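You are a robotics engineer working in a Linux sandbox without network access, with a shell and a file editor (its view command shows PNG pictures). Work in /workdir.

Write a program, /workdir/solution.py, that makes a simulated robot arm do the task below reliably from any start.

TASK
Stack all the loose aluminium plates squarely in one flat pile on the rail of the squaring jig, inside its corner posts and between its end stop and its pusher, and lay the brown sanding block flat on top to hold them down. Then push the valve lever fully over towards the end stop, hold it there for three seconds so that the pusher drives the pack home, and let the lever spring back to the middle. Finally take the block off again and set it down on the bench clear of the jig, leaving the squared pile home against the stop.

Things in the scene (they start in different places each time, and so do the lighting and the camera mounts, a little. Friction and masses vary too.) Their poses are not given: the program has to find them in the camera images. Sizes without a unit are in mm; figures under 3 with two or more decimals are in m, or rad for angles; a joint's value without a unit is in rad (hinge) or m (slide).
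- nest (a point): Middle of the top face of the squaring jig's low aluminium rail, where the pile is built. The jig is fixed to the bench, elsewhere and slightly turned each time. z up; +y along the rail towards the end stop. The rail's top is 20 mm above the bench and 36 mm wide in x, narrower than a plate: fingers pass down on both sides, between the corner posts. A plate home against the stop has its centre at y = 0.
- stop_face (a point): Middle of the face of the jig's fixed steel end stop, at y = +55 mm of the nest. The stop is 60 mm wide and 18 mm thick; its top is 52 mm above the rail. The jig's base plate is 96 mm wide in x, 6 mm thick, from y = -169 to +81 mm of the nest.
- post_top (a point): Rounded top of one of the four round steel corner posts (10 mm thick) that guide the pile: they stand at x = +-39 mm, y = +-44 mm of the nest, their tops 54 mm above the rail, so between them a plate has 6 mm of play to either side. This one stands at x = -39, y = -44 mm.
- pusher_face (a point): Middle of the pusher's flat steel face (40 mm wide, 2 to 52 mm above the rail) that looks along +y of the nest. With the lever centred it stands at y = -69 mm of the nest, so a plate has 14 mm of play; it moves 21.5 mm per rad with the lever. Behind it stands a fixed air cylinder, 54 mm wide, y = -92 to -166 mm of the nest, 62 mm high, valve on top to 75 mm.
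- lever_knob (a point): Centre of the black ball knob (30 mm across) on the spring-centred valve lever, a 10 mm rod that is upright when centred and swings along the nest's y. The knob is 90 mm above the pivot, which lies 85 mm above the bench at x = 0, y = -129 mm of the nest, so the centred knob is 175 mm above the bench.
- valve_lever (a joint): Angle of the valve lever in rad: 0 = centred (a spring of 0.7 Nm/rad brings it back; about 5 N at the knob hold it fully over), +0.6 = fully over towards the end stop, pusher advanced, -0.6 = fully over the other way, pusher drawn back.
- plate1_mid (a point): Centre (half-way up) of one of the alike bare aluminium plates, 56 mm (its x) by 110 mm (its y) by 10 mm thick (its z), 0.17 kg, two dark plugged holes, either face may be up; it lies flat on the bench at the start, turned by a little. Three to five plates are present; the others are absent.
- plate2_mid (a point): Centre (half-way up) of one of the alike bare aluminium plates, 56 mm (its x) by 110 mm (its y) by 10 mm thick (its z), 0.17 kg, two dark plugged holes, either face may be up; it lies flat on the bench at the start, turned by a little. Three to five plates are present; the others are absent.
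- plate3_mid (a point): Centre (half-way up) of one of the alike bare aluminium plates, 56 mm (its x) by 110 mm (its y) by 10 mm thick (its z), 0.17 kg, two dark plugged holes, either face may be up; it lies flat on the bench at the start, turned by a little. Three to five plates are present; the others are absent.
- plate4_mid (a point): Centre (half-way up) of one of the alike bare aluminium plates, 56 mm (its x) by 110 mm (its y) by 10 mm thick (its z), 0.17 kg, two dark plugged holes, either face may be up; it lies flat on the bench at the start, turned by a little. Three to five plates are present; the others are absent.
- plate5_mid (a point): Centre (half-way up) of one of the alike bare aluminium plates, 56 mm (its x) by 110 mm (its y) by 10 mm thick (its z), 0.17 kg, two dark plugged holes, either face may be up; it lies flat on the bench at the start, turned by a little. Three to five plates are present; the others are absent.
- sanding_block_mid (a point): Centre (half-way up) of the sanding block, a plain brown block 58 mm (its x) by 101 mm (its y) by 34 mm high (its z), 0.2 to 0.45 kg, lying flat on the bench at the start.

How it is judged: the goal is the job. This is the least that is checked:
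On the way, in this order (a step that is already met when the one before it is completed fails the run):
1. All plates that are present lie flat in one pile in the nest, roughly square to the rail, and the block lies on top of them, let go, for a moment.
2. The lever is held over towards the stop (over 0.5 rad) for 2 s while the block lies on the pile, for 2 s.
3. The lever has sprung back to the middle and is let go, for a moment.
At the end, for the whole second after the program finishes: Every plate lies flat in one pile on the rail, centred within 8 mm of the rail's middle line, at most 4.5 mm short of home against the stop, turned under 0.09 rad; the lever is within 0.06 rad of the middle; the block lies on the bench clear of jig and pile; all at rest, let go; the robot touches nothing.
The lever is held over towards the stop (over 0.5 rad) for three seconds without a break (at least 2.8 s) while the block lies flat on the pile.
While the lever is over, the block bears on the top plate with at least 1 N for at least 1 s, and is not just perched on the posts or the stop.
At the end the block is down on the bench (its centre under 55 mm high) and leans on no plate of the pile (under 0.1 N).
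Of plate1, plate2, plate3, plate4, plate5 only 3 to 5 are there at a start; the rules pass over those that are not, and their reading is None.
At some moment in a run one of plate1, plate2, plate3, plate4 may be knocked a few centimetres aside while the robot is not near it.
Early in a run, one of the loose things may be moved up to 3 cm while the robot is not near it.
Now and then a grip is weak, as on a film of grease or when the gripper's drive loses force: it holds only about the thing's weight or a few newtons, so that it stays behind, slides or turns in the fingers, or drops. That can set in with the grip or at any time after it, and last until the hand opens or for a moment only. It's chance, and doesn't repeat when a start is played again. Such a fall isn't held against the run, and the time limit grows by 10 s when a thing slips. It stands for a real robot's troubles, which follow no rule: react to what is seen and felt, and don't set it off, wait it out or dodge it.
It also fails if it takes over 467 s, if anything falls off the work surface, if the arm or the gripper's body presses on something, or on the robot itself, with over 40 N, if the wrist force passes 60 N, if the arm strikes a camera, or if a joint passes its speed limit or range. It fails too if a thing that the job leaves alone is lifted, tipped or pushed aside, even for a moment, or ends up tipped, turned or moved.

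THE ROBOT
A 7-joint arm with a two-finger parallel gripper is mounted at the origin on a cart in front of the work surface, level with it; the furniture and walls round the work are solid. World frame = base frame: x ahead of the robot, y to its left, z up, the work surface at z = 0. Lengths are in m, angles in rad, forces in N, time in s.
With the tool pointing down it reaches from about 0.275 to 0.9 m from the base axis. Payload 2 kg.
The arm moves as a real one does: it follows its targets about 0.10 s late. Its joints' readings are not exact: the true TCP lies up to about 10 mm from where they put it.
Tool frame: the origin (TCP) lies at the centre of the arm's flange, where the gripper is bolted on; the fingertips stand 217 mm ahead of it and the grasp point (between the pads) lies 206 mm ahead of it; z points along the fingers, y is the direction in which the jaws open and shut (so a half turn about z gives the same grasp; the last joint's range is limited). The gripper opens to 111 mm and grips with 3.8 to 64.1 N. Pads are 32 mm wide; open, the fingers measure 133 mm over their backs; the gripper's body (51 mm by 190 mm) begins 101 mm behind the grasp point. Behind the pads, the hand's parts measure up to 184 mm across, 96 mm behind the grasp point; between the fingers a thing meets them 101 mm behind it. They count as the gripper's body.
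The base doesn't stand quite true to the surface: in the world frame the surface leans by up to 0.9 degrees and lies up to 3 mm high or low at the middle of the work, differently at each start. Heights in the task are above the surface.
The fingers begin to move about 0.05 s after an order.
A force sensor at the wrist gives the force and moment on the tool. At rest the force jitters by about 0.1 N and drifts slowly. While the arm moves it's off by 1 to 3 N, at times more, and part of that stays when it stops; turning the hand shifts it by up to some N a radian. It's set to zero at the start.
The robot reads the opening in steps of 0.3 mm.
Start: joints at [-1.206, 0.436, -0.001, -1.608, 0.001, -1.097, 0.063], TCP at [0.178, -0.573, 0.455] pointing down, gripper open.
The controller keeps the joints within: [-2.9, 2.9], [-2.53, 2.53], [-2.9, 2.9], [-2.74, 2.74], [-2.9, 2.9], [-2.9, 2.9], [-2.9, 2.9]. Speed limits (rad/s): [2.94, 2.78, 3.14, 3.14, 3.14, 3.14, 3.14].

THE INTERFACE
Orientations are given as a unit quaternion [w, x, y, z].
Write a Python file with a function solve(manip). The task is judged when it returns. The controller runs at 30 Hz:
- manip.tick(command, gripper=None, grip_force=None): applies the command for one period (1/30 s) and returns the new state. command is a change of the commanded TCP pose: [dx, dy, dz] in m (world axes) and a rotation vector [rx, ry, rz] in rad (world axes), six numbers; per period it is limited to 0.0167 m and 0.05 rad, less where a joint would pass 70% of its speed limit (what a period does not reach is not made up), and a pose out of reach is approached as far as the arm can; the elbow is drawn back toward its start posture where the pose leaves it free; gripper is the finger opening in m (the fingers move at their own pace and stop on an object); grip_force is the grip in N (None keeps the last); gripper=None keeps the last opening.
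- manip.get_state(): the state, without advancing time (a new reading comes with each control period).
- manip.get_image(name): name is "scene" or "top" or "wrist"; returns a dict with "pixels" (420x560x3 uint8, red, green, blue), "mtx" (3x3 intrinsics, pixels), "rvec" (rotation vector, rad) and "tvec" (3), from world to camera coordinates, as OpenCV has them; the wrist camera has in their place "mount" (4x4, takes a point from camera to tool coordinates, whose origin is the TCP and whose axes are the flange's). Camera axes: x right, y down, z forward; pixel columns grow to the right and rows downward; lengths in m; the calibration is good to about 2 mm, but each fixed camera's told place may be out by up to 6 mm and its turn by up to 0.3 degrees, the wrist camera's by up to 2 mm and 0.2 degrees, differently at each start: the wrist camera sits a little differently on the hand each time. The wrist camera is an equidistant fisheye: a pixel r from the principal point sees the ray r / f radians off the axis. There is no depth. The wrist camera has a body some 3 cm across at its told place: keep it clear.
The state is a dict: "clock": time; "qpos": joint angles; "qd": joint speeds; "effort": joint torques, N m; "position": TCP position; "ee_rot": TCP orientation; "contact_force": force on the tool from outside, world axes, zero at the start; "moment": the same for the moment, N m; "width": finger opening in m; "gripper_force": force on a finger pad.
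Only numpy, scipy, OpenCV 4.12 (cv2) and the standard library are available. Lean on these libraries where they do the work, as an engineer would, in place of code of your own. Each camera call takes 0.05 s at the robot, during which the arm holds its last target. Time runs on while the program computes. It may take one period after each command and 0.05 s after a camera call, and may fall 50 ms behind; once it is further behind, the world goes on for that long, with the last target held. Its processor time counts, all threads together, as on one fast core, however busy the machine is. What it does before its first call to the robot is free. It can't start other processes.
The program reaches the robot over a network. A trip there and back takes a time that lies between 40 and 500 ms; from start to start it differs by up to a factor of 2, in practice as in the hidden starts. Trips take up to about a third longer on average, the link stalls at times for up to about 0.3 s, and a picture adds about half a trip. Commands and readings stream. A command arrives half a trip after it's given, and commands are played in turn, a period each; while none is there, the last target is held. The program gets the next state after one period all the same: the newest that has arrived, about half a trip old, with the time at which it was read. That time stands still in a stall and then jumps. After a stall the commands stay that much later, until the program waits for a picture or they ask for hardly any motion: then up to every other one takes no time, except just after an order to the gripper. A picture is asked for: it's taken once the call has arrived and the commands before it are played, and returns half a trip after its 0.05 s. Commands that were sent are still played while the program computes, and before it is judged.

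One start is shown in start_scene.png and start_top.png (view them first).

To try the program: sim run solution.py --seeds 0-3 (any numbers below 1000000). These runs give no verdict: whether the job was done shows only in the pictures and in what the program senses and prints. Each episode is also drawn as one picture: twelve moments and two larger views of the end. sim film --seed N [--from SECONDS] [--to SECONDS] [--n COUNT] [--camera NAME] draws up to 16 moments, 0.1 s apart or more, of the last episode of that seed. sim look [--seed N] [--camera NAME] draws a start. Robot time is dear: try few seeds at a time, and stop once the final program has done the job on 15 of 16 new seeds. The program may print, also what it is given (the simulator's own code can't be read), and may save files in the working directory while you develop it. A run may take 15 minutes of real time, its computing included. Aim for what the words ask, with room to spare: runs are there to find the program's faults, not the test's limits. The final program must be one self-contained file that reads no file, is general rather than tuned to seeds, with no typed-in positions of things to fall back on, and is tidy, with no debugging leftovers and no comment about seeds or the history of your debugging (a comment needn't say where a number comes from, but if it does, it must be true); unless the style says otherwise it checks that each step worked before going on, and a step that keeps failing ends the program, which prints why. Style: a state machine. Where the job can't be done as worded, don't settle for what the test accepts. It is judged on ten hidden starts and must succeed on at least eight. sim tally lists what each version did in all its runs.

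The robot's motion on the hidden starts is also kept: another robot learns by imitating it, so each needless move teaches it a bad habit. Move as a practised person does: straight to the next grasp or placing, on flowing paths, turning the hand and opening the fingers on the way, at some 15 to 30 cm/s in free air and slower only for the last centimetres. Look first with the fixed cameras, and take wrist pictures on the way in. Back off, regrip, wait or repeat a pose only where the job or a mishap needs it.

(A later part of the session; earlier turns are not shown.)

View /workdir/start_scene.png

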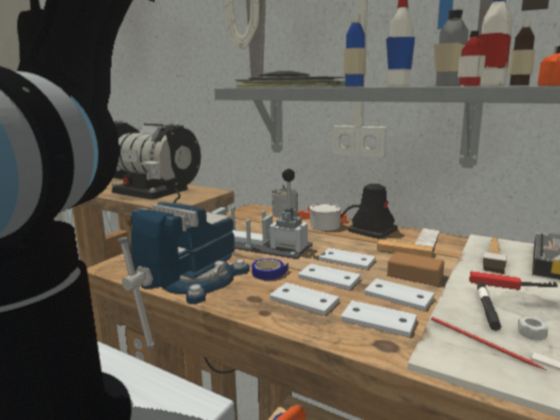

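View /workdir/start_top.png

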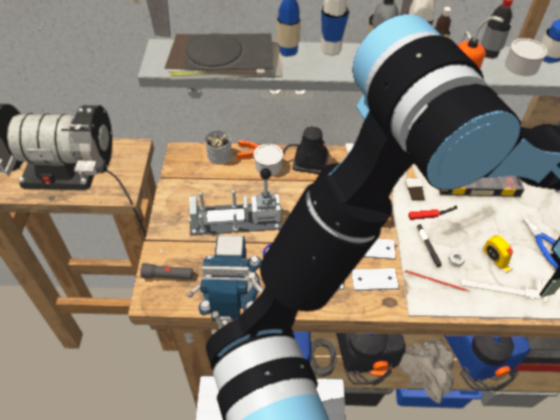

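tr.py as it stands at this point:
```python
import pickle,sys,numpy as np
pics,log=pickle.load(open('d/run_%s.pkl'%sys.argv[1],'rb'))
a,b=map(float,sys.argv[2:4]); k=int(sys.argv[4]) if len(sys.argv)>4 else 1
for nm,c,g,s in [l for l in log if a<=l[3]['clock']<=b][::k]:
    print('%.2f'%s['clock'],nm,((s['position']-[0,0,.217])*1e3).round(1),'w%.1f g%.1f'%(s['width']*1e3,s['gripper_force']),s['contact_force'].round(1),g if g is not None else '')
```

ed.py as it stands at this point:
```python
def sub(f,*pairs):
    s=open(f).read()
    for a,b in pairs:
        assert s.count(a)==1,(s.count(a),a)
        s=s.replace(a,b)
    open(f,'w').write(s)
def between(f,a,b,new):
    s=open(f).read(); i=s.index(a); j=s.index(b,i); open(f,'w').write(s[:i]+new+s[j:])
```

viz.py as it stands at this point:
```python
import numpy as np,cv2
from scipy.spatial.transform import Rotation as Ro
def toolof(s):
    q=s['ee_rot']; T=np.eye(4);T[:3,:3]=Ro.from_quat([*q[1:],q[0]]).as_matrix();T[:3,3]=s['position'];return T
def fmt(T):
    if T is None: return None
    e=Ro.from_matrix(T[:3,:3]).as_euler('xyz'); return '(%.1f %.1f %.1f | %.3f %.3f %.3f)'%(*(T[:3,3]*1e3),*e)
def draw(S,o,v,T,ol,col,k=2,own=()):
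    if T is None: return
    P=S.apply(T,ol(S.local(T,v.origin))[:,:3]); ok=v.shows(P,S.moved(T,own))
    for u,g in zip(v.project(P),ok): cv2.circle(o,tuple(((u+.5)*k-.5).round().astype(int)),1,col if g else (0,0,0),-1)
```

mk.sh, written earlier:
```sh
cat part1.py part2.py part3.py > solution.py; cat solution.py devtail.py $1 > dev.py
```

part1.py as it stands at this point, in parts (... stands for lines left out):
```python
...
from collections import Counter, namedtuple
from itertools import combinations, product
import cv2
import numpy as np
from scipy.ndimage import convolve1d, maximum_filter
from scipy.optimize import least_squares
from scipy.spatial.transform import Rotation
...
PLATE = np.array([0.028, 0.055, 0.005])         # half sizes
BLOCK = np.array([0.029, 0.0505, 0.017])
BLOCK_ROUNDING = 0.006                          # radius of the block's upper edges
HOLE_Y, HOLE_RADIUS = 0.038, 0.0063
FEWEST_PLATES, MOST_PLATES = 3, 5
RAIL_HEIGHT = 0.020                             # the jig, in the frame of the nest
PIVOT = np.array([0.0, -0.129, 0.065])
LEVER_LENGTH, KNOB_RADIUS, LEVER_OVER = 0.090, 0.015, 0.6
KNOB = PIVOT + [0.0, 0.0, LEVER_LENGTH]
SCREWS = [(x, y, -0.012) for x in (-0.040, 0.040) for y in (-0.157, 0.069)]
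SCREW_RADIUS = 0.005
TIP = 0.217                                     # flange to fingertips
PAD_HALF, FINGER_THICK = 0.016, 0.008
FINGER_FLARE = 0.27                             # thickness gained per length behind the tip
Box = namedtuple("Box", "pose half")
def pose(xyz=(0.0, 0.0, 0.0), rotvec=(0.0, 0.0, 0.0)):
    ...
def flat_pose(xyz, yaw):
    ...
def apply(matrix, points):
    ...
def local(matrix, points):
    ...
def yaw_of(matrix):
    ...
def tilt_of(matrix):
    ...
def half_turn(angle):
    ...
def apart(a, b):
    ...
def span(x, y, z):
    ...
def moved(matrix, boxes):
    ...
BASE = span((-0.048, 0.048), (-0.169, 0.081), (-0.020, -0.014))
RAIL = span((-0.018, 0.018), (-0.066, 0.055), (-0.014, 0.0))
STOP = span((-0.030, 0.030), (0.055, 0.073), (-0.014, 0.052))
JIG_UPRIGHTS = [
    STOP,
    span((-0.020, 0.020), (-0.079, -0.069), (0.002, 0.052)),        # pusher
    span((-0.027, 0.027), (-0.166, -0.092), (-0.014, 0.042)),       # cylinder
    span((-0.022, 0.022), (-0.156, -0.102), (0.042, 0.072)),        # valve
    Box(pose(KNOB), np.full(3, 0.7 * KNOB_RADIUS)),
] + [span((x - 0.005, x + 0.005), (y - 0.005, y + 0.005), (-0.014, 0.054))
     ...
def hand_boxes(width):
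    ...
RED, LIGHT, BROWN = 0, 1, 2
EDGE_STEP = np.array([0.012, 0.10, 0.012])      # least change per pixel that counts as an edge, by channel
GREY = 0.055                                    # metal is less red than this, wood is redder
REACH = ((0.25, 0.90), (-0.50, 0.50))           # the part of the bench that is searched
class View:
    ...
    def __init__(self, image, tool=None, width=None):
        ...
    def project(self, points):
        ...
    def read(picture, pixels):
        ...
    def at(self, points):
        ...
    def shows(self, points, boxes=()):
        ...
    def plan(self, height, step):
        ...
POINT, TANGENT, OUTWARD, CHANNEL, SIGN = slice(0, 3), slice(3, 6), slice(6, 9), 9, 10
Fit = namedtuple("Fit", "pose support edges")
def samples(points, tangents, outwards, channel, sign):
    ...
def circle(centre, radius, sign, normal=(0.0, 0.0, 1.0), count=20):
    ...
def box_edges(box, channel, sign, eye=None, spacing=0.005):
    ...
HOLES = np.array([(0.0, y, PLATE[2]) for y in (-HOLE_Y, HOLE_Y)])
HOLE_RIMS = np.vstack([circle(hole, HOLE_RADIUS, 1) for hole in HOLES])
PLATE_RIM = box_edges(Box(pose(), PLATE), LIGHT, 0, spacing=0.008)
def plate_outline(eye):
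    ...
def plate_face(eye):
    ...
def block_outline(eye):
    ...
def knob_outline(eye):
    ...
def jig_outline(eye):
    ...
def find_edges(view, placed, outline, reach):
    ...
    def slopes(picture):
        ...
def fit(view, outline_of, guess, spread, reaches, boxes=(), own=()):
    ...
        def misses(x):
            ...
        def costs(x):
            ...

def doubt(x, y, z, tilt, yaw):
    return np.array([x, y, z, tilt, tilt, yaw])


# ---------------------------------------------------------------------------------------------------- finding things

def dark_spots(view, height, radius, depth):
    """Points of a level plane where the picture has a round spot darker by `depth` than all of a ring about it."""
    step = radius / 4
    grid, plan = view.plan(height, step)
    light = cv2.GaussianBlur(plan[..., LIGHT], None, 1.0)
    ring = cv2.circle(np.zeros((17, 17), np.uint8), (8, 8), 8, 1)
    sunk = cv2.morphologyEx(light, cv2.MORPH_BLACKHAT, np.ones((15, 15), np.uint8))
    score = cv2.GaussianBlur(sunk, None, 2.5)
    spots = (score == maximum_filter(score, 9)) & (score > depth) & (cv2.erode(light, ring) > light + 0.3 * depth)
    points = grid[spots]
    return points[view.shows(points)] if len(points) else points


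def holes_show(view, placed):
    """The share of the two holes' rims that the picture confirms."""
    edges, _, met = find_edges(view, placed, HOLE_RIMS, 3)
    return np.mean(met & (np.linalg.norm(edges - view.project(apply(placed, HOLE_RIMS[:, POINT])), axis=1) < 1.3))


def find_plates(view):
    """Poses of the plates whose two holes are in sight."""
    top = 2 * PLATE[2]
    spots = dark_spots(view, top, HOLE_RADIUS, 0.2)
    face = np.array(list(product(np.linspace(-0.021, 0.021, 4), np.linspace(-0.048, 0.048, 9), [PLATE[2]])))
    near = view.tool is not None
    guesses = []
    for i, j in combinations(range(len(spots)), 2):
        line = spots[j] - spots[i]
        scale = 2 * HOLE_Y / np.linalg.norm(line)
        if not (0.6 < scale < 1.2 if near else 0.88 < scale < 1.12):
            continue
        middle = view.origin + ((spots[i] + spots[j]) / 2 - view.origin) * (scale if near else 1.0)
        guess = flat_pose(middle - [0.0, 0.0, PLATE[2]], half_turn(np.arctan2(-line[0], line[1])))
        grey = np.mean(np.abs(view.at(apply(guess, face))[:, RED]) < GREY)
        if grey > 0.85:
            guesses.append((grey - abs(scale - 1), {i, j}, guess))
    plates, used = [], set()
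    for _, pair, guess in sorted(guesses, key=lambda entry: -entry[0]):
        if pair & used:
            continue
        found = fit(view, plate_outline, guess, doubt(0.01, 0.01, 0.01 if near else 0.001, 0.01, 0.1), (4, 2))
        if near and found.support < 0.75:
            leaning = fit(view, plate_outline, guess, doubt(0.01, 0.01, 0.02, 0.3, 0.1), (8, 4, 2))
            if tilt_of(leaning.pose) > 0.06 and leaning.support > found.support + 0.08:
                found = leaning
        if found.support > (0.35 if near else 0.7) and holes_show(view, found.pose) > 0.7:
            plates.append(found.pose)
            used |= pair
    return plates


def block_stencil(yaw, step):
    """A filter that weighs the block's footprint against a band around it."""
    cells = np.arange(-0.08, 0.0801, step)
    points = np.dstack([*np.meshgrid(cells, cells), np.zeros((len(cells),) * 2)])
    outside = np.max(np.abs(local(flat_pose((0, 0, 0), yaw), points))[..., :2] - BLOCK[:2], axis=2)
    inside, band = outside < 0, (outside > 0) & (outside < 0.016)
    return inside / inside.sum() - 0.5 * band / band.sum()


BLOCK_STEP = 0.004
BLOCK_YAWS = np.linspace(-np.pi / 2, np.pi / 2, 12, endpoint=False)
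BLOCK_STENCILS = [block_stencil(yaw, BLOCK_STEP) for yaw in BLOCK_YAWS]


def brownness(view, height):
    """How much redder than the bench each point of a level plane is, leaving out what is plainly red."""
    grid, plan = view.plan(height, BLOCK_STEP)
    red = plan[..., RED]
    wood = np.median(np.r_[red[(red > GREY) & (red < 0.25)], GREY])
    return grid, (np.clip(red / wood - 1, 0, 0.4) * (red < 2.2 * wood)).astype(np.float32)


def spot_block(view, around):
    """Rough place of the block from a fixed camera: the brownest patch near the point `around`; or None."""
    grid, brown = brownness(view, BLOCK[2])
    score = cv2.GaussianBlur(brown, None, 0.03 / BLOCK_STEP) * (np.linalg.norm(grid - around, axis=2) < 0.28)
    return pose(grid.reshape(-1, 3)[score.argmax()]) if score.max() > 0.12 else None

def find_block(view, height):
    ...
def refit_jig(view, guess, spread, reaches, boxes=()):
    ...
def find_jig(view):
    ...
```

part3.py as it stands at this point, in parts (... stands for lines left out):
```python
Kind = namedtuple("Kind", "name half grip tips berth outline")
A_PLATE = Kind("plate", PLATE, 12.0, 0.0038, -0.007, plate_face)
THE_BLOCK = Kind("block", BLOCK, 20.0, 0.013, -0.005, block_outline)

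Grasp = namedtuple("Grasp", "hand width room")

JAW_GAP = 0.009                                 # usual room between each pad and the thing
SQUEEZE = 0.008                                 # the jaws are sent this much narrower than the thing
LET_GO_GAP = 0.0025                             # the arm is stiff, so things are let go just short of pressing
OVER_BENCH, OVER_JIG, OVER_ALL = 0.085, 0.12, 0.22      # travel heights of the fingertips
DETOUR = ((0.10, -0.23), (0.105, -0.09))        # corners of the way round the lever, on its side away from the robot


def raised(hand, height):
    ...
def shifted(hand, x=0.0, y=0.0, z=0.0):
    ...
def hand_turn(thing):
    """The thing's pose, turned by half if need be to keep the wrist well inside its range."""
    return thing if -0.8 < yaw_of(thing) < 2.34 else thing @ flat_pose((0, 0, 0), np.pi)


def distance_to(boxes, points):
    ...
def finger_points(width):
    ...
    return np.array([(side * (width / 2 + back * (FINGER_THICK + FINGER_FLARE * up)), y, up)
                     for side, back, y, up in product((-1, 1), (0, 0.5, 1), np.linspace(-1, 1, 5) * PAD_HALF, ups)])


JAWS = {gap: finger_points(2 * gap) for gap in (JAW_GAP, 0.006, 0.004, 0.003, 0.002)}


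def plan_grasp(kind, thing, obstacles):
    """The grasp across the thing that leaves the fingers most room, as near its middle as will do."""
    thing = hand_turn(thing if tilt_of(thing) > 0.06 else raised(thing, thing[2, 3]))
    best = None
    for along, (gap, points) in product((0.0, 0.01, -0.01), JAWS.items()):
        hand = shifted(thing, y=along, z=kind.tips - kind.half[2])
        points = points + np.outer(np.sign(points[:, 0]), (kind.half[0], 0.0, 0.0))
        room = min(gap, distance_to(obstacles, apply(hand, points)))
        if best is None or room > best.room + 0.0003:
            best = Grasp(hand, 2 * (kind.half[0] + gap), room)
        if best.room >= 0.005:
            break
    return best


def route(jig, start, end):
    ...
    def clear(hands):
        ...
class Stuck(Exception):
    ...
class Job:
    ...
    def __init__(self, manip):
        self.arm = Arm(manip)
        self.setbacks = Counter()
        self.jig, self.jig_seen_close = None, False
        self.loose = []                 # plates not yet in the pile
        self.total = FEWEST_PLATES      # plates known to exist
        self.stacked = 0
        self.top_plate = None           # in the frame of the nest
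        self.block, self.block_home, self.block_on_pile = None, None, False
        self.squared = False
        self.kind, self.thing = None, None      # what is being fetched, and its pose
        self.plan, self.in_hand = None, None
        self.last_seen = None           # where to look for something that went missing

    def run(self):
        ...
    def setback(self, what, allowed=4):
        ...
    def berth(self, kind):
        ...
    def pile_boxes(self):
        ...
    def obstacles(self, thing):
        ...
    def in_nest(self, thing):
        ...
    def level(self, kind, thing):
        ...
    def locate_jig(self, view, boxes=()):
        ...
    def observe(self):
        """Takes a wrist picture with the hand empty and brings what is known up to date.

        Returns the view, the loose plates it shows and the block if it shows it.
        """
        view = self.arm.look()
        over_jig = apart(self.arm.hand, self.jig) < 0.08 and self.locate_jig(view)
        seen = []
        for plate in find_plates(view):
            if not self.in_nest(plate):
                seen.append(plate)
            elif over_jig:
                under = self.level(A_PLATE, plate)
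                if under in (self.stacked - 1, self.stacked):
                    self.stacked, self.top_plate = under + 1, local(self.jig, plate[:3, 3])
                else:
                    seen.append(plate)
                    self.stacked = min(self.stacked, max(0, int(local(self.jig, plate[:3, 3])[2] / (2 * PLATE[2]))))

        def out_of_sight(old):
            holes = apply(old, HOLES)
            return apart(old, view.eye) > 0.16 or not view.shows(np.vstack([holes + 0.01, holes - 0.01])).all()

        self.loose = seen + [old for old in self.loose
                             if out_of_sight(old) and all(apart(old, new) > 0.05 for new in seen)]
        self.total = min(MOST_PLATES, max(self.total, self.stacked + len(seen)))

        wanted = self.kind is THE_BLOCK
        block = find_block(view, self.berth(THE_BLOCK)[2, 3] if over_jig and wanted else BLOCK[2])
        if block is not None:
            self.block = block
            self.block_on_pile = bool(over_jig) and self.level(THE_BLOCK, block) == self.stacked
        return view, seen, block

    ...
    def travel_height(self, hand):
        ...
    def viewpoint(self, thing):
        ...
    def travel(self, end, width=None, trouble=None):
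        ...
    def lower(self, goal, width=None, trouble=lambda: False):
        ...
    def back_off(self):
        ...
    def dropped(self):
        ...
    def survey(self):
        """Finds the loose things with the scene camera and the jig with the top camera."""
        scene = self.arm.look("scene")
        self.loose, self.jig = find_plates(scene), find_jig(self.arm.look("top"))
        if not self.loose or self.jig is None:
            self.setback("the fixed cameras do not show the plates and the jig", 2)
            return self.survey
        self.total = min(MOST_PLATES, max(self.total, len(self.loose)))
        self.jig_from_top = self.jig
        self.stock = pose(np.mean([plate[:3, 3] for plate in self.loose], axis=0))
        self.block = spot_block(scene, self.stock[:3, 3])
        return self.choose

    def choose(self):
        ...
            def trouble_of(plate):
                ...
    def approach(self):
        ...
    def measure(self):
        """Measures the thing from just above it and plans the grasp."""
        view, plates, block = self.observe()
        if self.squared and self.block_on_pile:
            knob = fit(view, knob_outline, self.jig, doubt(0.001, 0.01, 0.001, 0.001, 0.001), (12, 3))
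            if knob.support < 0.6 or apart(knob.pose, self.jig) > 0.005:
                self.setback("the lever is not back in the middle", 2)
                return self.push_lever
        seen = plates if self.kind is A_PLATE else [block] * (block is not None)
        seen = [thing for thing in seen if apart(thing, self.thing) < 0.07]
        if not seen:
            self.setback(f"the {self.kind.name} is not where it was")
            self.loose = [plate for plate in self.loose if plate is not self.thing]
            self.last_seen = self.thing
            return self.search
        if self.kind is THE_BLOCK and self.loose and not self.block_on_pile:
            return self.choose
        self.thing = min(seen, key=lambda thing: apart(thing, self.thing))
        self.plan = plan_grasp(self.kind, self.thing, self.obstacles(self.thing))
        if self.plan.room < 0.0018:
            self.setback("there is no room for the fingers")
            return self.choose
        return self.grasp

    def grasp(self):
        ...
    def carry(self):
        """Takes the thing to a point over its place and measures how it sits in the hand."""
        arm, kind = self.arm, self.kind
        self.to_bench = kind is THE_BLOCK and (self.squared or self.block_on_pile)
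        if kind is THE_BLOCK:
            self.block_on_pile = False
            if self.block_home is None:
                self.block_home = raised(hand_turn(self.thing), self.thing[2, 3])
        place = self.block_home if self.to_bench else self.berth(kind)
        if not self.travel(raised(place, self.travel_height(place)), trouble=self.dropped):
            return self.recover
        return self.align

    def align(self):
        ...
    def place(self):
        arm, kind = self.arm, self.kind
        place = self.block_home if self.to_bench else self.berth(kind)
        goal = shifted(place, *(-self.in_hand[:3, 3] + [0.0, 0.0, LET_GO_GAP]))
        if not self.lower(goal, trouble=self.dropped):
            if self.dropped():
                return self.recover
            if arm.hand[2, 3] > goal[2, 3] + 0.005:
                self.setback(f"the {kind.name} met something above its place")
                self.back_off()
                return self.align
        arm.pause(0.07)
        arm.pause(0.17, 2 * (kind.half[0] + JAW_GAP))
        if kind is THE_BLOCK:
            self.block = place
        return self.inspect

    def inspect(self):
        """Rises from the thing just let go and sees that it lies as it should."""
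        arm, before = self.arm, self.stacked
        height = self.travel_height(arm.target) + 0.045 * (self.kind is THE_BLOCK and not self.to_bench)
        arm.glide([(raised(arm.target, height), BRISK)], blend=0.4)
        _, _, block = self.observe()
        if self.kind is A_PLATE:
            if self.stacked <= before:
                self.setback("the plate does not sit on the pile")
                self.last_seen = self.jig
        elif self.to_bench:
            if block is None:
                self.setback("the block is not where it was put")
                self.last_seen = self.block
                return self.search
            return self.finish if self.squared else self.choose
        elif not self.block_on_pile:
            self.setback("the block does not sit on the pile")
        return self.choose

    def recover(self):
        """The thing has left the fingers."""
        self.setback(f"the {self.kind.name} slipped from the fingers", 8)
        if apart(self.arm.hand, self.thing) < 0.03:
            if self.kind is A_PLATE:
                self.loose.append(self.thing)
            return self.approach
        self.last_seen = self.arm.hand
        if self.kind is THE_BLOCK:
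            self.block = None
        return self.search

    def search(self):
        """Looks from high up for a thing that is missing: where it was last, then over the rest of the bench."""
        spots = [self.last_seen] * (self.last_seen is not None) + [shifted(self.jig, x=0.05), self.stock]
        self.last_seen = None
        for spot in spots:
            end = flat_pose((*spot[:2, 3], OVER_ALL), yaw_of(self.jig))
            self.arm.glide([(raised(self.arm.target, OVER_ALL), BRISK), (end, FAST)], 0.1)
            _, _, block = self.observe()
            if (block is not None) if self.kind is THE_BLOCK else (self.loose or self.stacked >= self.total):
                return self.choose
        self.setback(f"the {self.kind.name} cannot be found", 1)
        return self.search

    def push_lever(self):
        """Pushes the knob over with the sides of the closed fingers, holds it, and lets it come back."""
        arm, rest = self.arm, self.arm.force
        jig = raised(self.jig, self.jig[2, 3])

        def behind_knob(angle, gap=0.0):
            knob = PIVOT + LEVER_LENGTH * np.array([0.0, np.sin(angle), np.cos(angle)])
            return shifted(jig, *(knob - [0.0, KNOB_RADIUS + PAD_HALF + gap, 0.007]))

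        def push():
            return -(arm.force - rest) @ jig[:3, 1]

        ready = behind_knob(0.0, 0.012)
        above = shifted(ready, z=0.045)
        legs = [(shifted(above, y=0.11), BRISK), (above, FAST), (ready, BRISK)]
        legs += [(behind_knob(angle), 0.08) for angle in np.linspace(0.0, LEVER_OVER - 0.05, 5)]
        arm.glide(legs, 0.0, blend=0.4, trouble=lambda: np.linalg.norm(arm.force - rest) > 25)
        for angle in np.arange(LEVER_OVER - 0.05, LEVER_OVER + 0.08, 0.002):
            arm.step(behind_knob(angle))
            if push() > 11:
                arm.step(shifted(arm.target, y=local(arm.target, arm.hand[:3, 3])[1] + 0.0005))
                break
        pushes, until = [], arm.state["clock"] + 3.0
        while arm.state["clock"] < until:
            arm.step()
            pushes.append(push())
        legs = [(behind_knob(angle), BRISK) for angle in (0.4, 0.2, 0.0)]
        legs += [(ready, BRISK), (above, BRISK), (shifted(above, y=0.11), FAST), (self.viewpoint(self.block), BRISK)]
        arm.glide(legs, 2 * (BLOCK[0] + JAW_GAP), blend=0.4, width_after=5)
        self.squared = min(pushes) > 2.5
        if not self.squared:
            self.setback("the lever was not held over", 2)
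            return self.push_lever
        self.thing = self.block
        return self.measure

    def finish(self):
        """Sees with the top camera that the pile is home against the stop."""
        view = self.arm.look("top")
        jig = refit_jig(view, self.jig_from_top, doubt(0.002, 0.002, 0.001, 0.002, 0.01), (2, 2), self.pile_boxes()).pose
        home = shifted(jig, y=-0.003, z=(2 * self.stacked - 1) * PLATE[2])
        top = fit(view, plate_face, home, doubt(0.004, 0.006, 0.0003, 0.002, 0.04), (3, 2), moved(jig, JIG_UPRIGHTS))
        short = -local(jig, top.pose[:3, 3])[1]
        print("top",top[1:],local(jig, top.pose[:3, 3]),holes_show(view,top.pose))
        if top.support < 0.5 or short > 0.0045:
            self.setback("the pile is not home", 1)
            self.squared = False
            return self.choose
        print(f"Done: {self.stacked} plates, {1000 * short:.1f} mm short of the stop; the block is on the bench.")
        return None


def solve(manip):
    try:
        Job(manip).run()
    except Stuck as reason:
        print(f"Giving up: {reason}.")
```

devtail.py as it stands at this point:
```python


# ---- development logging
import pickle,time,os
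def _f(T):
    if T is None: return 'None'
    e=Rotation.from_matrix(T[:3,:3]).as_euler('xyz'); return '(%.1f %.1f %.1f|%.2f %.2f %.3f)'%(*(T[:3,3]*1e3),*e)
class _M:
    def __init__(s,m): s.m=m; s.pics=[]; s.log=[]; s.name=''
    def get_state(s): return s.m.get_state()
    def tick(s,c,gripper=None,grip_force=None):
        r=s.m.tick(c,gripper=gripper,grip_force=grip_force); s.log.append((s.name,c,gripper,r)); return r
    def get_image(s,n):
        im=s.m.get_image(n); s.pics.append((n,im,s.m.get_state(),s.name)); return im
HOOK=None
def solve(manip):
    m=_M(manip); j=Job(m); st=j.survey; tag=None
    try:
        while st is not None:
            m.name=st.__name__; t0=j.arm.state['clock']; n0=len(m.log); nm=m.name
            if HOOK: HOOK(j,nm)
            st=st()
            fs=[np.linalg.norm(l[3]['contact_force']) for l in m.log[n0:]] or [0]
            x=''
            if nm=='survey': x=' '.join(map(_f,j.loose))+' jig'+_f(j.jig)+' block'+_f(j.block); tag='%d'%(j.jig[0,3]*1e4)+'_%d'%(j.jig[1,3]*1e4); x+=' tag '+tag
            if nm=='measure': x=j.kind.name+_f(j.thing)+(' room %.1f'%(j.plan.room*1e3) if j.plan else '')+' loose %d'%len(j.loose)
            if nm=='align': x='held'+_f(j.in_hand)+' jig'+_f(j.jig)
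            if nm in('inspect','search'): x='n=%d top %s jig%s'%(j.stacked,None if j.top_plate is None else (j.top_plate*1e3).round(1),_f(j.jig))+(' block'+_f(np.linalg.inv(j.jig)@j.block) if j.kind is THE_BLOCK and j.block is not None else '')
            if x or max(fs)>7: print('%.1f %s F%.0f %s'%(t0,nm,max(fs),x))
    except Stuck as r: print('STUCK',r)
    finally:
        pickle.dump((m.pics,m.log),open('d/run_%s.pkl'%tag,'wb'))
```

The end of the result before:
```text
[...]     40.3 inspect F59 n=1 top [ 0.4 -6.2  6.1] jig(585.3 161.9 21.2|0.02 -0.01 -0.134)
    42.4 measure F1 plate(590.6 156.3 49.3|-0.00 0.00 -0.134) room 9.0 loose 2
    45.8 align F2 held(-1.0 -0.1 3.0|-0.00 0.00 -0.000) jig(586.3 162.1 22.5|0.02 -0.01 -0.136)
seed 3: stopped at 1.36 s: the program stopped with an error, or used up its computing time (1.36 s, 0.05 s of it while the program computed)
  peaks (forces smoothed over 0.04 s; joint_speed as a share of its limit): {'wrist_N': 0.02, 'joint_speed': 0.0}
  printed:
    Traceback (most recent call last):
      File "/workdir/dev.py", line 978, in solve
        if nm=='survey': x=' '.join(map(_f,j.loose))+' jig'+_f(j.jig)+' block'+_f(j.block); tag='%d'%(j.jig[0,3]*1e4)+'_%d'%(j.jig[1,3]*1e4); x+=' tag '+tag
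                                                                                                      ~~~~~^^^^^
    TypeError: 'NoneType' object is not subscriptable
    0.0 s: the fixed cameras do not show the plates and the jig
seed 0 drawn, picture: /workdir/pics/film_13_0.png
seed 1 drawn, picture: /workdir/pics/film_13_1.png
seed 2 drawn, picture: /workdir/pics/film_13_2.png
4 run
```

```bash
cd /workdir; ls d; python3 tr.py 6008_1599 54 61 4; python3 - <<'E'
import pickle,cv2,numpy as np
a=pickle.load(open('d/run_5877_1645.pkl','rb'))[0]; b=pickle.load(open('d/run_None.pkl','rb'))[0]; c=pickle.load(open('d/run_6008_1599.pkl','rb'))[0]
z=lambda im,r:cv2.resize(im['pixels'][r[0]:r[0]+260,r[1]:r[1]+200,::-1],None,fx=2.5,fy=2.5,interpolation=cv2.INTER_CUBIC)
ins=[p for p in a if p[3]=='inspect']
cv2.imwrite('m.png',np.hstack([z(ins[1][1],(50,170)),z(ins[2][1],(50,170)),z(b[1][1],(80,150)),z(c[-1][1],(80,150))]))
E
```

View /workdir/m.png

View /workdir/pics/film_13_1.png

```text
held_179921996275.png
held_179921996357.png
held_179921996535.png
held_179921996544.png
p0_17992192511.pkl
p0_17992192517.pkl
p1_17992194199.pkl
run_5820_1995.pkl
run_5877_1645.pkl
run_6008_1599.pkl
run_6009_1599.pkl
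run_None.pkl
54.02 push_lever [572.8 -10.4 208.2] w0.6 g0.0 [ 1.6 -1.9  1.9] 
54.09 push_lever [572.5 -11.8 196.7] w0.6 g0.0 [ 3.  -1.8  0.4] 
54.27 push_lever [573.3  -5.5 174. ] w0.6 g0.0 [ 2.3 -1.4 -0.5] 
54.41 push_lever [574.9   6.5 171.8] w0.6 g0.6 [ 1.4 -1.3  1.5] 
54.55 push_lever [576.4  18.2 172.2] w0.6 g1.1 [-0.4 -2.9 -0.3] 
54.67 push_lever [578.2  26.8 170.5] w0.6 g1.4 [-1.7 -2.2  2.6] 
54.82 push_lever [580.3  37.5 166. ] w0.6 g1.8 [ 0.4 -4.5  3.3] 
54.93 push_lever [581.6  45.  162.1] w0.6 g1.9 [ 1.  -4.1  2.9] 
55.04 push_lever [582.2  48.9 159.9] w0.6 g1.9 [ 0.2 -4.2  3.2] 
55.20 push_lever [582.3  49.4 159.6] w0.6 g1.9 [ 0.8 -4.3  3.6] 
55.32 push_lever [582.3  49.4 159.5] w0.6 g2.1 [ 0.3 -4.7  3.3] 
55.48 push_lever [582.3  49.8 159.5] w0.6 g2.5 [-0.4 -5.1  2.2] 
55.60 push_lever [582.4  50.4 159.1] w0.6 g3.2 [-0.9 -6.6  4.5] 
55.74 push_lever [582.5  50.7 159. ] w0.6 g3.7 [-1.1 -7.4  8.2] 
55.87 push_lever [582.5  50.9 158.9] w0.6 g4.4 [-1.5 -8.5  9. ] 
56.02 push_lever [582.6  51.1 158.6] w0.6 g5.1 [ -2.  -10.2  11.3] 
56.13 push_lever [582.7  51.3 158.4] w0.6 g5.7 [ -2.3 -11.3  11.8] 
56.27 push_lever [582.8  51.6 158.1] w0.6 g6.5 [ -2.5 -12.8  13. ] 
56.36 push_lever [582.8  51.7 158. ] w0.6 g6.9 [ -2.8 -13.4  14.9] 
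56.55 push_lever [582.9  52.  157.6] w0.6 g8.0 [ -3.  -15.6  16.1] 
56.67 push_lever [582.8  51.1 156.8] w0.6 g3.3 [-1.4 -6.5  6.3] 
56.79 push_lever [582.6  50.5 156.2] w0.6 g2.8 [-0.6 -5.9  5.4] 
56.90 push_lever [582.6  50.6 156.2] w0.6 g3.0 [-0.5 -6.3  5.7] 
57.08 push_lever [582.6  50.6 156.2] w0.6 g3.0 [-0.6 -6.3  5.4] 
57.15 push_lever [582.6  50.6 156.2] w0.6 g3.0 [-0.6 -6.2  5.5] 
57.32 push_lever [582.6  50.6 156.2] w0.6 g3.0 [-0.7 -6.1  5.5] 
57.48 push_lever [582.6  50.6 156.2] w0.6 g3.0 [-0.6 -6.3  5.6] 
57.60 push_lever [582.6  50.6 156.2] w0.6 g3.4 [-0.6 -7.1  5.6] 
57.73 push_lever [582.6  50.6 156.2] w0.6 g3.4 [-0.6 -7.1  5.7] 
57.85 push_lever [582.6  50.6 156.2] w0.6 g3.4 [-0.6 -7.   5.7] 
58.02 push_lever [582.6  50.6 156.2] w0.6 g3.4 [-0.7 -7.   5.7] 
58.12 push_lever [582.6  50.6 156.2] w0.6 g3.4 [-0.6 -7.1  5.7] 
58.27 push_lever [582.6  50.6 156.2] w0.6 g3.6 [-0.7 -7.3  5.7] 
58.40 push_lever [582.6  50.6 156.2] w0.6 g3.5 [-0.7 -7.2  5.9] 
58.52 push_lever [582.7  50.6 156.2] w0.6 g3.6 [-0.7 -7.3  6. ] 
58.68 push_lever [582.7  50.6 156.2] w0.6 g3.6 [-0.8 -7.4  6. ] 
58.80 push_lever [582.7  50.6 156.2] w0.6 g3.6 [-0.9 -7.4  6. ] 
58.93 push_lever [582.7  50.6 156.2] w0.6 g3.6 [-0.8 -7.4  6. ] 
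59.02 push_lever [582.7  50.6 156.2] w0.6 g3.6 [-0.9 -7.4  6.2] 
59.21 push_lever [582.7  50.6 156.2] w0.6 g3.7 [-0.8 -7.4  6.2] 
59.34 push_lever [582.7  50.6 156.2] w0.6 g3.7 [-1.  -7.5  6.2] 
59.44 push_lever [582.7  50.6 156.2] w0.6 g3.7 [-0.9 -7.5  6.3] 
59.61 push_lever [582.7  50.6 156.2] w0.6 g3.7 [-0.9 -7.5  6.3] 
59.72 push_lever [582.7  50.5 156.2] w0.6 g3.1 [-1.  -6.   6.2] 
59.87 push_lever [582.3  47.8 157.5] w0.6 g2.2 [ 1.7 -4.1 -0.7] 
59.98 push_lever [580.6  39.3 162.1] w0.6 g1.9 [ 2.1 -3.7 -3.4] 
60.09 push_lever [577.7  21.1 169.9] w0.6 g0.5 [ 2.1 -3.  -1.5] 
60.27 push_lever [573.5  -5.6 179. ] w0.6 g0.0 [ 2.1 -0.1 -1. ] 
60.38 push_lever [572.4 -10.6 191.2] w0.6 g0.0 [ 1.2 -0.9 -0.8] 
60.51 push_lever [573.7  -5.9 211.7] w3.7 g0.0 [ 0.9 -1.7  1.8] 
60.66 push_lever [578.2  23.3 220.8] w41.2 g0.0 [ 2.7 -1.  -0.1] 
60.80 push_lever [583.8  63.1 220.4] w72.7 g0.0 [ 2.4 -0.6  0.8] 
60.92 push_lever [588.1  93.5 216.5] w75.8 g0.0 [3.1 1.1 2.2]
```

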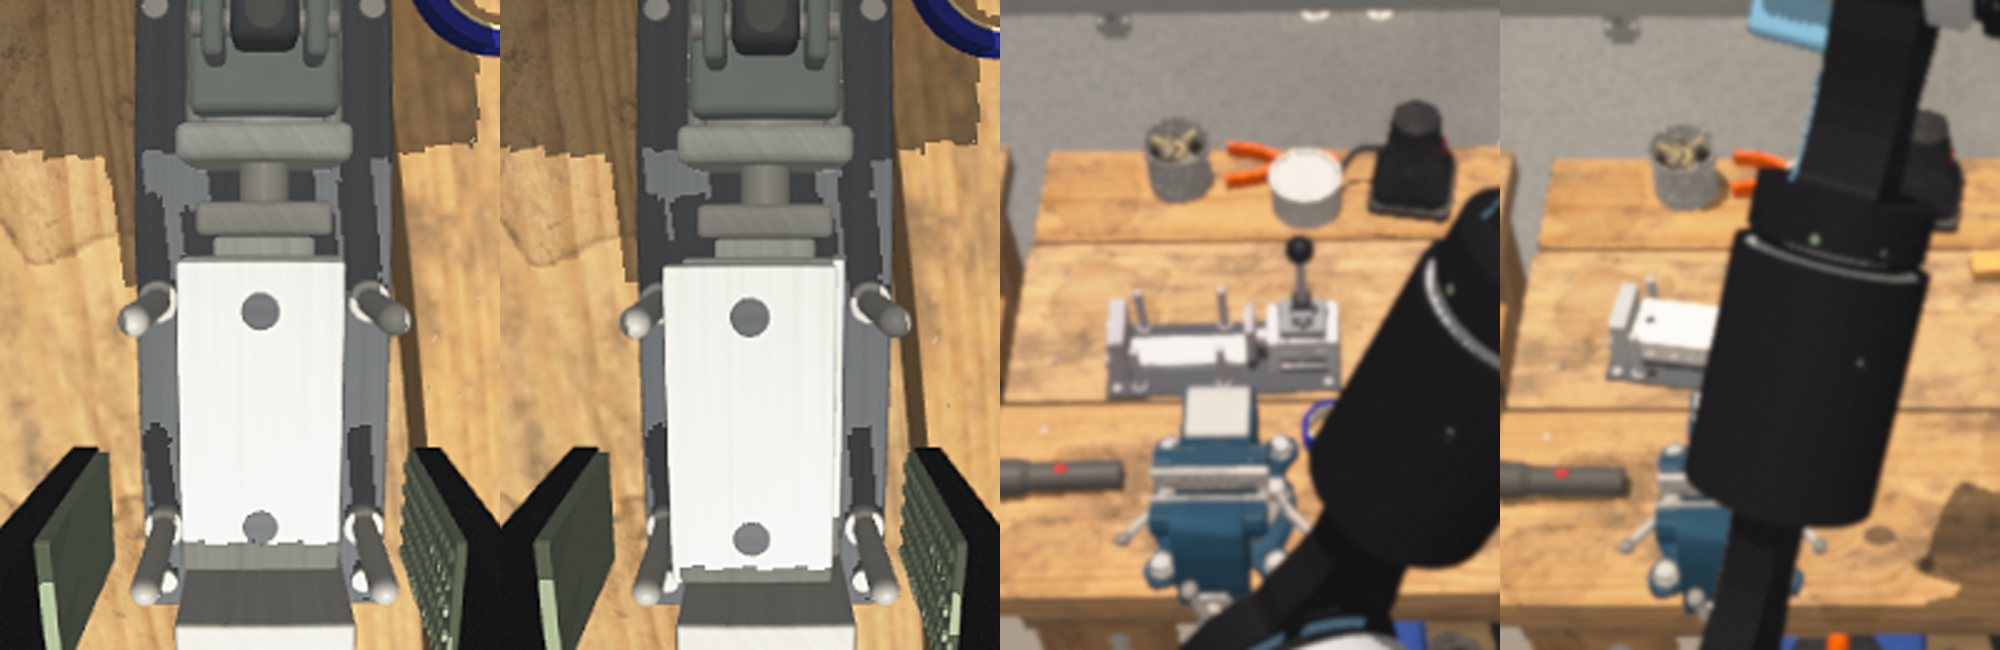

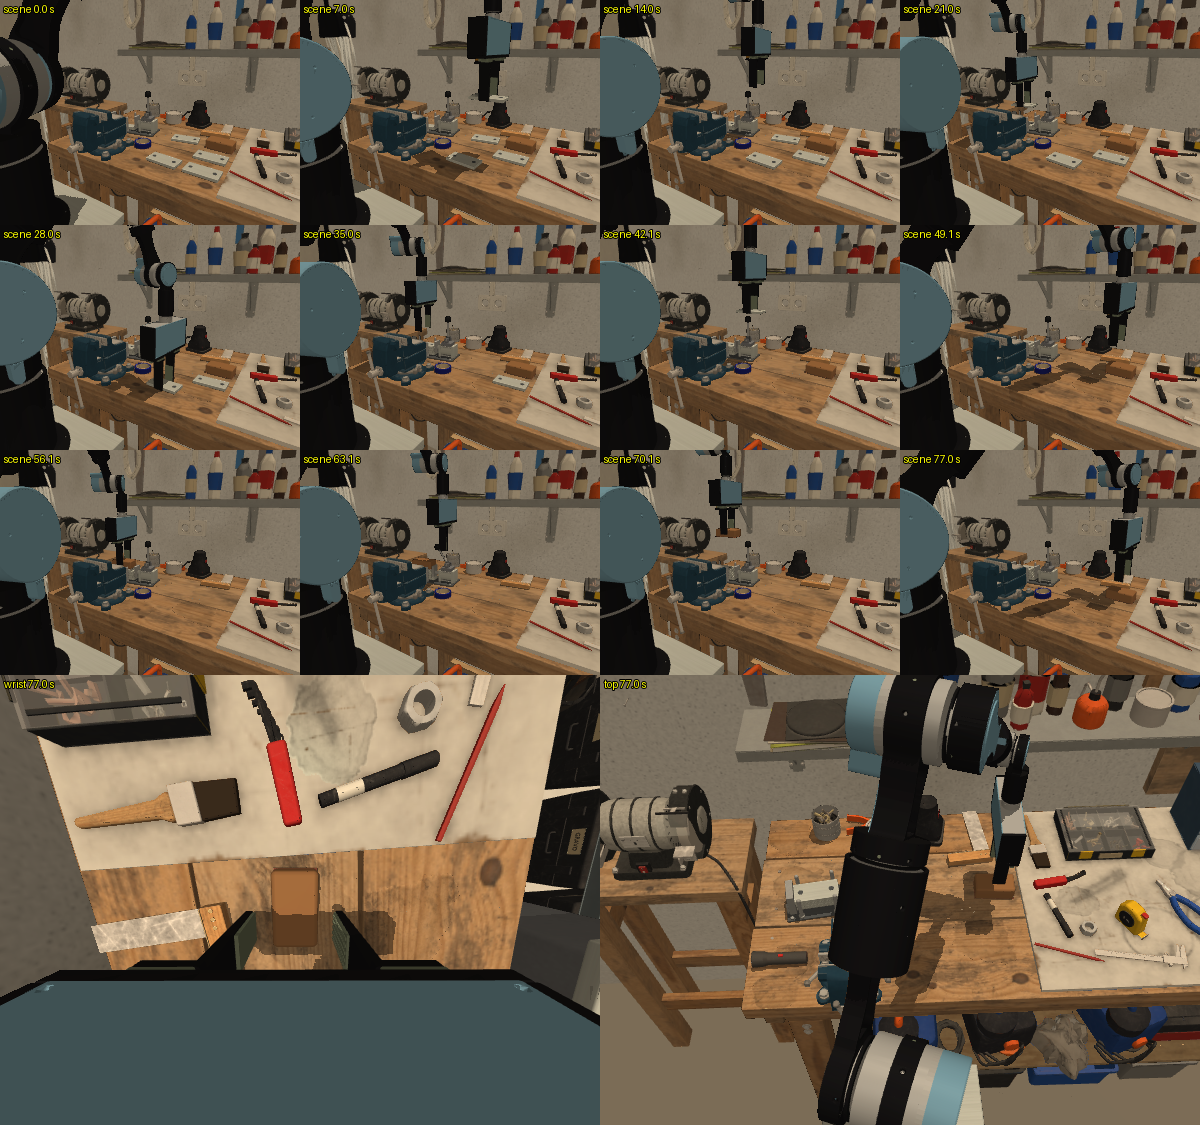

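```bash
cd /workdir; python3 - <<'E'
from ed import *
between('part1.py','def dark_spots','def block_stencil','''def dark_spots(view, height, radius, depth):
    """Points of a level plane where the picture has a round spot that is darker by `depth` than what is about it."""
    grid, plan = view.plan(height, radius / 4)
    light = cv2.GaussianBlur(plan[..., LIGHT], None, 1.0)
    score = cv2.GaussianBlur(cv2.morphologyEx(light, cv2.MORPH_BLACKHAT, np.ones((15, 15), np.uint8)), None, 2.5)
    spots = np.r_[grid[(score == maximum_filter(score, 9)) & (score > depth)], grid[:1, 0]]
    around = view.at(spots[:, None] + circle(0.0, 1.7 * radius, 1)[:, POINT])[..., LIGHT]
    enclosed = np.mean(around > view.at(spots)[:, LIGHT, None] + 0.6 * depth, axis=1) > 0.6
    return spots[enclosed & view.shows(spots)]


FACE = np.array(list(product(np.linspace(-0.022, 0.022, 4), np.linspace(-0.049, 0.049, 9), [PLATE[2]])))
SURROUND = PLATE_RIM[:, POINT] + 0.007 * PLATE_RIM[:, OUTWARD]


def grey_share(view, placed, points):
    return np.mean(np.abs(view.at(apply(placed, points))[:, RED]) < GREY)


def holes_show(view, placed):
    """For each of a plate's holes, the share of its rim that the picture confirms."""
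    edges, _, met = find_edges(view, placed, HOLE_RIMS, 3)
    close = np.linalg.norm(edges - view.project(apply(placed, HOLE_RIMS[:, POINT])), axis=1) < 1.5
    return (met & close).reshape(2, -1).mean(axis=1)


def fit_plate(view, guess):
    """The pose of a plate near `guess`, flat or leaning, if the picture bears one out; else None."""
    outline = plate_face if grey_share(view, guess, SURROUND) > 0.6 else plate_outline
    if view.tool is None:
        found = fit(view, outline, guess, doubt(0.01, 0.01, 0.001, 0.01, 0.1), (4, 2))
        return found.pose if found.support > 0.75 and holes_show(view, found.pose).max() > 0.7 else None
    found = fit(view, outline, guess, doubt(0.01, 0.01, 0.01, 0.01, 0.1), (5, 3, 2))
    if found.support < 0.8:
        starts = [guess @ pose(rotvec=(*tilt, 0.0)) for tilt in ((0.25, 0), (-0.25, 0), (0, 0.25), (0, -0.25))]
        leaning = max((fit(view, outline, start, doubt(0.01, 0.01, 0.02, 0.3, 0.1), (7, 3, 2)) for start in starts),
                      key=lambda f: f.support)
        if tilt_of(leaning.pose) > 0.07 and leaning.support > found.support + 0.1:
            found = leaning
    good = found.support > 0.6 and found.edges > 35 and holes_show(view, found.pose).max() > 0.7
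    return found.pose if good else None


def find_plates(view, expected=()):
    """Poses of the plates in sight: those `expected`, then those that a pair of holes or a single hole points to."""
    spots = dark_spots(view, 2 * PLATE[2], HOLE_RADIUS, 0.2)
    least, most = (0.88, 1.12) if view.tool is None else (0.6, 1.2)
    pairs, singles = [], []
    for a, b in combinations(spots, 2):
        scale = 2 * HOLE_Y / np.linalg.norm(b - a)
        if least < scale < most:
            middle = view.origin + ((a + b) / 2 - view.origin) * (1.0 if view.tool is None else scale)
            guess = flat_pose(middle - [0.0, 0.0, PLATE[2]], np.arctan2(a[0] - b[0], b[1] - a[1]))
            if grey_share(view, guess, FACE) > 0.85 and (shown := holes_show(view, guess).min()) > 0.5:
                pairs.append((shown, guess))
    turns = [flat_pose((0, 0, 0), yaw) @ pose(-HOLES[0]) for yaw in np.linspace(0, 2 * np.pi, 48, endpoint=False)]
    faces, surrounds = (np.array([apply(turn, points) for turn in turns]) for points in (FACE, SURROUND))
    for spot in spots:
        inside, outside = (np.mean(np.abs(view.at(spot + points)[..., RED]) < GREY, axis=1)
                           for points in (faces, surrounds))
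        k = np.argmax(2 * inside - outside)
        if inside[k] > 0.9 and outside[k] < 0.55:
            singles.append((inside[k] - outside[k], pose(spot) @ turns[k]))
    plates = []
    for guess in [*expected, *(guess for group in (pairs, singles) for _, guess in sorted(group, key=lambda g: -g[0]))]:
        claimed = [view.project(hole) for plate in plates for hole in apply(plate, HOLES)]
        if all(np.linalg.norm(view.project(apply(guess, HOLES)) - hole, axis=1).min() > 8 for hole in claimed):
            plate = fit_plate(view, guess)
            if plate is not None and all(np.linalg.norm(plate[:3, 3] - other[:3, 3]) > 0.008 for other in plates):
                plates.append(plate)
    return plates


''')
sub('part3.py',
("    return thing if -0.8 < yaw_of(thing) < 2.34 else","    return thing if -0.8 < yaw_of(thing) < np.pi - 0.8 else"),
("""        hand = shifted(thing, y=along, z=kind.tips - kind.half[2])
        points = points + np.outer(np.sign(points[:, 0]), (kind.half[0], 0.0, 0.0))
        room = min(gap, distance_to(obstacles, apply(hand, points)))
""","""        hand = shifted(thing, y=along, z=kind.tips - kind.half[2])
        points = np.r_[points + np.outer(np.sign(points[:, 0]), (kind.half[0], 0.0, 0.0)), BODY_POINTS]
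        sinks = max(0.0, lowest + A_PLATE.tips - apply(hand, points)[:, 2].min())        # beside a leaning thing
        hand = shifted(hand, z=sinks / hand[2, 2])
        room = min(gap, distance_to(obstacles, apply(hand, points)), 2 * kind.half[2] - kind.tips - sinks + 0.003)
"""),
("    best = None\n","    best, lowest = None, thing[2, 3] - np.abs(thing[2, :3]) @ kind.half\n"),
("\n\ndef plan_grasp","BODY_POINTS = np.array(list(product(np.linspace(-0.095, 0.095, 11), (-0.026, 0.026), (0.11, 0.13, 0.15, 0.17))))\n\n\ndef plan_grasp"),
("        for plate in find_plates(view):\n","        for plate in find_plates(view, [self.berth(A_PLATE)] if over_jig and self.pile_in_doubt else []):\n"),
("""            elif over_jig:
                under""","""            elif over_jig:
                self.pile_in_doubt = False
                under"""),
("        self.top_plate = None           # in the frame of the nest\n","        self.pile_in_doubt = False      # a plate was let go over the nest and has not been seen since\n        self.top_plate = None           # in the frame of the nest\n"),
("""        if kind is THE_BLOCK:
            self.block = place
""","""        if kind is THE_BLOCK:
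            self.block = place
        else:
            self.pile_in_doubt = True
"""),
("""                self.last_seen = self.jig
""","""                if self.pile_in_doubt:
                    return self.search
"""),
("        self.last_seen = self.arm.hand\n","        self.last_seen = self.arm.hand\n        self.pile_in_doubt = self.kind is A_PLATE and apart(self.arm.hand, self.jig) < 0.15\n"),
("""            if (block is not None) if self.kind is THE_BLOCK else (self.loose or self.stacked >= self.total):
""","""            if block is not None if self.kind is THE_BLOCK else self.stacked + len(self.loose) >= self.total:
                self.pile_in_doubt = False
"""),
("        self.jig_from_top = self.jig\n",""),
("            return self.finish if self.squared else self.choose","            return self.finish if self.squared else self.choose"),
)
between('part3.py','    def push_lever(self):','def solve','''    def push_lever(self):
        """Pushes the knob over with the sides of the closed fingers, holds it, and lets it come back."""
        arm, rest = self.arm, self.arm.force
        self.block_before = local(self.jig, self.block[:3, 3])

        def behind_knob(angle, gap=0.0):
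            knob = PIVOT + LEVER_LENGTH * np.array([0.0, np.sin(angle), np.cos(angle)])
            return flat_pose(apply(self.jig, knob - [0.0, KNOB_RADIUS + PAD_HALF + gap, 0.007]), yaw_of(self.jig))

        def push():
            return (rest - arm.force) @ self.jig[:3, 1]

        ready = behind_knob(0.0, 0.012)
        above = shifted(ready, z=0.045)
        ahead = shifted(above, y=0.11)
        legs = [(ahead, BRISK), (above, FAST), (ready, BRISK)]
        legs += [(behind_knob(angle), 0.09) for angle in np.linspace(0.0, LEVER_OVER - 0.04, 5)]
        arm.glide(legs, 0.0, blend=0.4)
        for _ in range(50):                             # on to the lever's own stop
            arm.step(shifted(arm.target, y=0.00015))
            if push() > 9:
                arm.step(shifted(arm.target, y=local(arm.target, arm.hand[:3, 3])[1] + 0.001))
                break
        pushes, until = [], arm.state["clock"] + HOLD_TIME
        while arm.state["clock"] < until:
            arm.step()
            pushes.append(push())
        self.held_over = min(pushes) > 2.0
        legs = [(behind_knob(angle), BRISK) for angle in (0.4, 0.2, 0.0)]
        legs += [(ready, BRISK), (above, BRISK), (ahead, FAST), (self.viewpoint(self.block), BRISK)]
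        arm.glide(legs, 2 * (BLOCK[0] + JAW_GAP), blend=0.4, width_after=5)
        return self.check_squared

    def check_squared(self):
        """The lever must be back in the middle, and the block, which rides on the top plate, must have moved home."""
        view, _, block = self.observe()
        if block is None or not self.block_on_pile:
            self.setback("the block does not sit on the pile")
            return self.choose
        knob = fit(view, knob_outline, self.jig, doubt(0.002, 0.01, 0.002, 0.001, 0.001), (12, 3))
        short = self.block_before[1] - local(self.jig, block[:3, 3])[1] - self.top_plate[1]
        self.top_plate[1] = -short
        print("knob",knob[1:],local(self.jig,knob.pose[:3,3]),"short",short)
        if knob.support < 0.6 or apart(knob.pose, self.jig) > 0.005:
            self.setback("the lever is not back in the middle", 2)
        elif not self.held_over or short > 0.004:
            self.setback("the pack was not driven home", 2)
        else:
            self.squared, self.thing = True, block
            self.plan = plan_grasp(THE_BLOCK, block, self.obstacles(block))
            return self.grasp
        return self.push_lever

    def finish(self):
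        print(f"Done: {self.stacked} plates are squared against the stop and the block is back on the bench.")


''')
between('part3.py','        view, plates, block = self.observe()\n','        seen = plates if','        _, plates, block = self.observe()\n')
sub('part3.py',("SQUEEZE = 0.008 ","HOLD_TIME = 3.0\nSQUEEZE = 0.008 "))
sub('devtail.py',("tag='%d'%(j.jig[0,3]*1e4)+'_%d'%(j.jig[1,3]*1e4);","tag='%d'%(j.jig[0,3]*1e4)+'_%d'%(j.jig[1,3]*1e4) if j.jig is not None else 'None';"),
("    except Stuck as r","""        t=j.arm.state['clock']; m.name='final'; j.travel(raised(j.jig,.12)); v=j.arm.look(); j.locate_jig(v)
        print('END %.1f'%t,[_f(np.linalg.inv(j.jig)@hand_turn(p)) for p in find_plates(v)])
    except Stuck as r"""))
E
sh mk.sh; cat > t7.py <<'E'
import pickle,glob,time,sys,solution as S
from viz import *
for f in sorted(glob.glob('d/run_*')):
  print(f)
  for i,(c,im,s,nm) in enumerate(pickle.load(open(f,'rb'))[0]):
    if nm in('align','finish'): continue
    v=S.View(im,toolof(s),s['width']) if c=='wrist' else S.View(im); t=time.time()
    r=[S.find_jig(v)] if c=='top' else S.find_plates(v)
    print(' ',i,nm,c,'%.2f'%(time.time()-t),' '.join('None' if p is None else '(%d %d %d t%.2f)'%(*(p[:3,3]*1e3),S.tilt_of(p)) for p in r))
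E
OMP_NUM_THREADS=1 python3 t7.py
```

```text
d/run_5820_1995.pkl
  0 survey scene 0.05 (405 -256 4 t0.01) (504 -252 4 t0.01) (407 -124 4 t0.01) (607 -118 4 t0.01)
  1 survey top 0.06 None
  2 measure wrist 0.02 (408 -262 8 t0.00) (510 -259 8 t0.01)
  4 inspect wrist 0.12 (598 184 25 t0.00)
  5 measure wrist 0.03 (510 -255 6 t0.01) (412 -126 6 t0.01) (619 -119 6 t0.00)
  7 inspect wrist 0.12 (598 184 34 t0.00)
  8 measure wrist 0.03 (512 -256 9 t0.01) (414 -126 8 t0.00)
  10 inspect wrist 0.08 (598 184 45 t0.00)
  11 measure wrist 0.10 (510 -257 8 t0.00)
  13 inspect wrist 0.12 (598 184 54 t0.00)
  14 measure wrist 0.01 
  16 inspect wrist 0.20 
  17 measure wrist 0.07 
  19 inspect wrist 0.06 
d/run_5877_1645.pkl
  0 survey scene 0.04 (590 -254 4 t0.00) (394 -251 4 t0.01) (492 -252 4 t0.01) (393 -116 4 t0.00)
  1 survey top 0.08 None
  2 measure wrist 0.08 (609 -264 5 t0.00) (508 -261 4 t0.00) (408 -258 3 t0.00)
  4 inspect wrist 0.32 
  5 measure wrist 0.11 (611 -260 7 t0.00) (409 -119 5 t0.00) (511 -257 4 t0.00)
  7 inspect wrist 0.12 (586 156 37 t0.00)
  8 measure wrist 0.12 (609 -260 5 t0.00) (508 -257 1 t0.00)
  9 measure wrist 0.10 (606 -261 6 t0.00) (508 -258 2 t0.00)
  11 inspect wrist 0.25 (589 156 47 t0.00)
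  12 measure wrist 0.32 (590 156 49 t0.00)
d/run_6008_1599.pkl
  0 survey scene 0.06 (511 -263 5 t0.01) (410 -252 5 t0.01) (613 -121 5 t0.01)
  1 survey top 0.08 None
  2 measure wrist 0.10 (411 -257 8 t0.00) (513 -270 9 t0.00)
  4 inspect wrist 0.24 (599 153 31 t0.00)
  5 measure wrist 0.04 (613 -124 9 t0.00) (512 -265 5 t0.00)
  7 inspect wrist 0.32 
  8 measure wrist 0.02 (513 -266 9 t0.00)
  10 inspect wrist 0.38 (598 153 51 t0.00)
  11 measure wrist 0.06 
  12 measure wrist 0.06 
  14 inspect wrist 0.07 
  15 measure wrist 0.11 
  17 inspect wrist 0.01 
d/run_6009_1599.pkl
  0 survey scene 0.04 (511 -263 5 t0.01) (410 -252 5 t0.01) (613 -121 5 t0.01)
  1 survey top 0.06 None
  2 approach wrist 0.06 (513 -269 9 t0.00) (411 -257 8 t0.00)
  3 approach wrist 0.11 (383 -250 9 t0.00) (514 -268 10 t0.00)
  5 inspect wrist 0.10 (600 154 31 t0.00)
  6 approach wrist 0.03 (613 -123 9 t0.00) (512 -265 5 t0.00)
d/run_None.pkl
  0 survey scene 0.07 (392 -255 4 t0.01) (499 -252 4 t0.00) (596 -248 4 t0.00) (496 -117 4 t0.00)
  1 survey top 0.07 None
```

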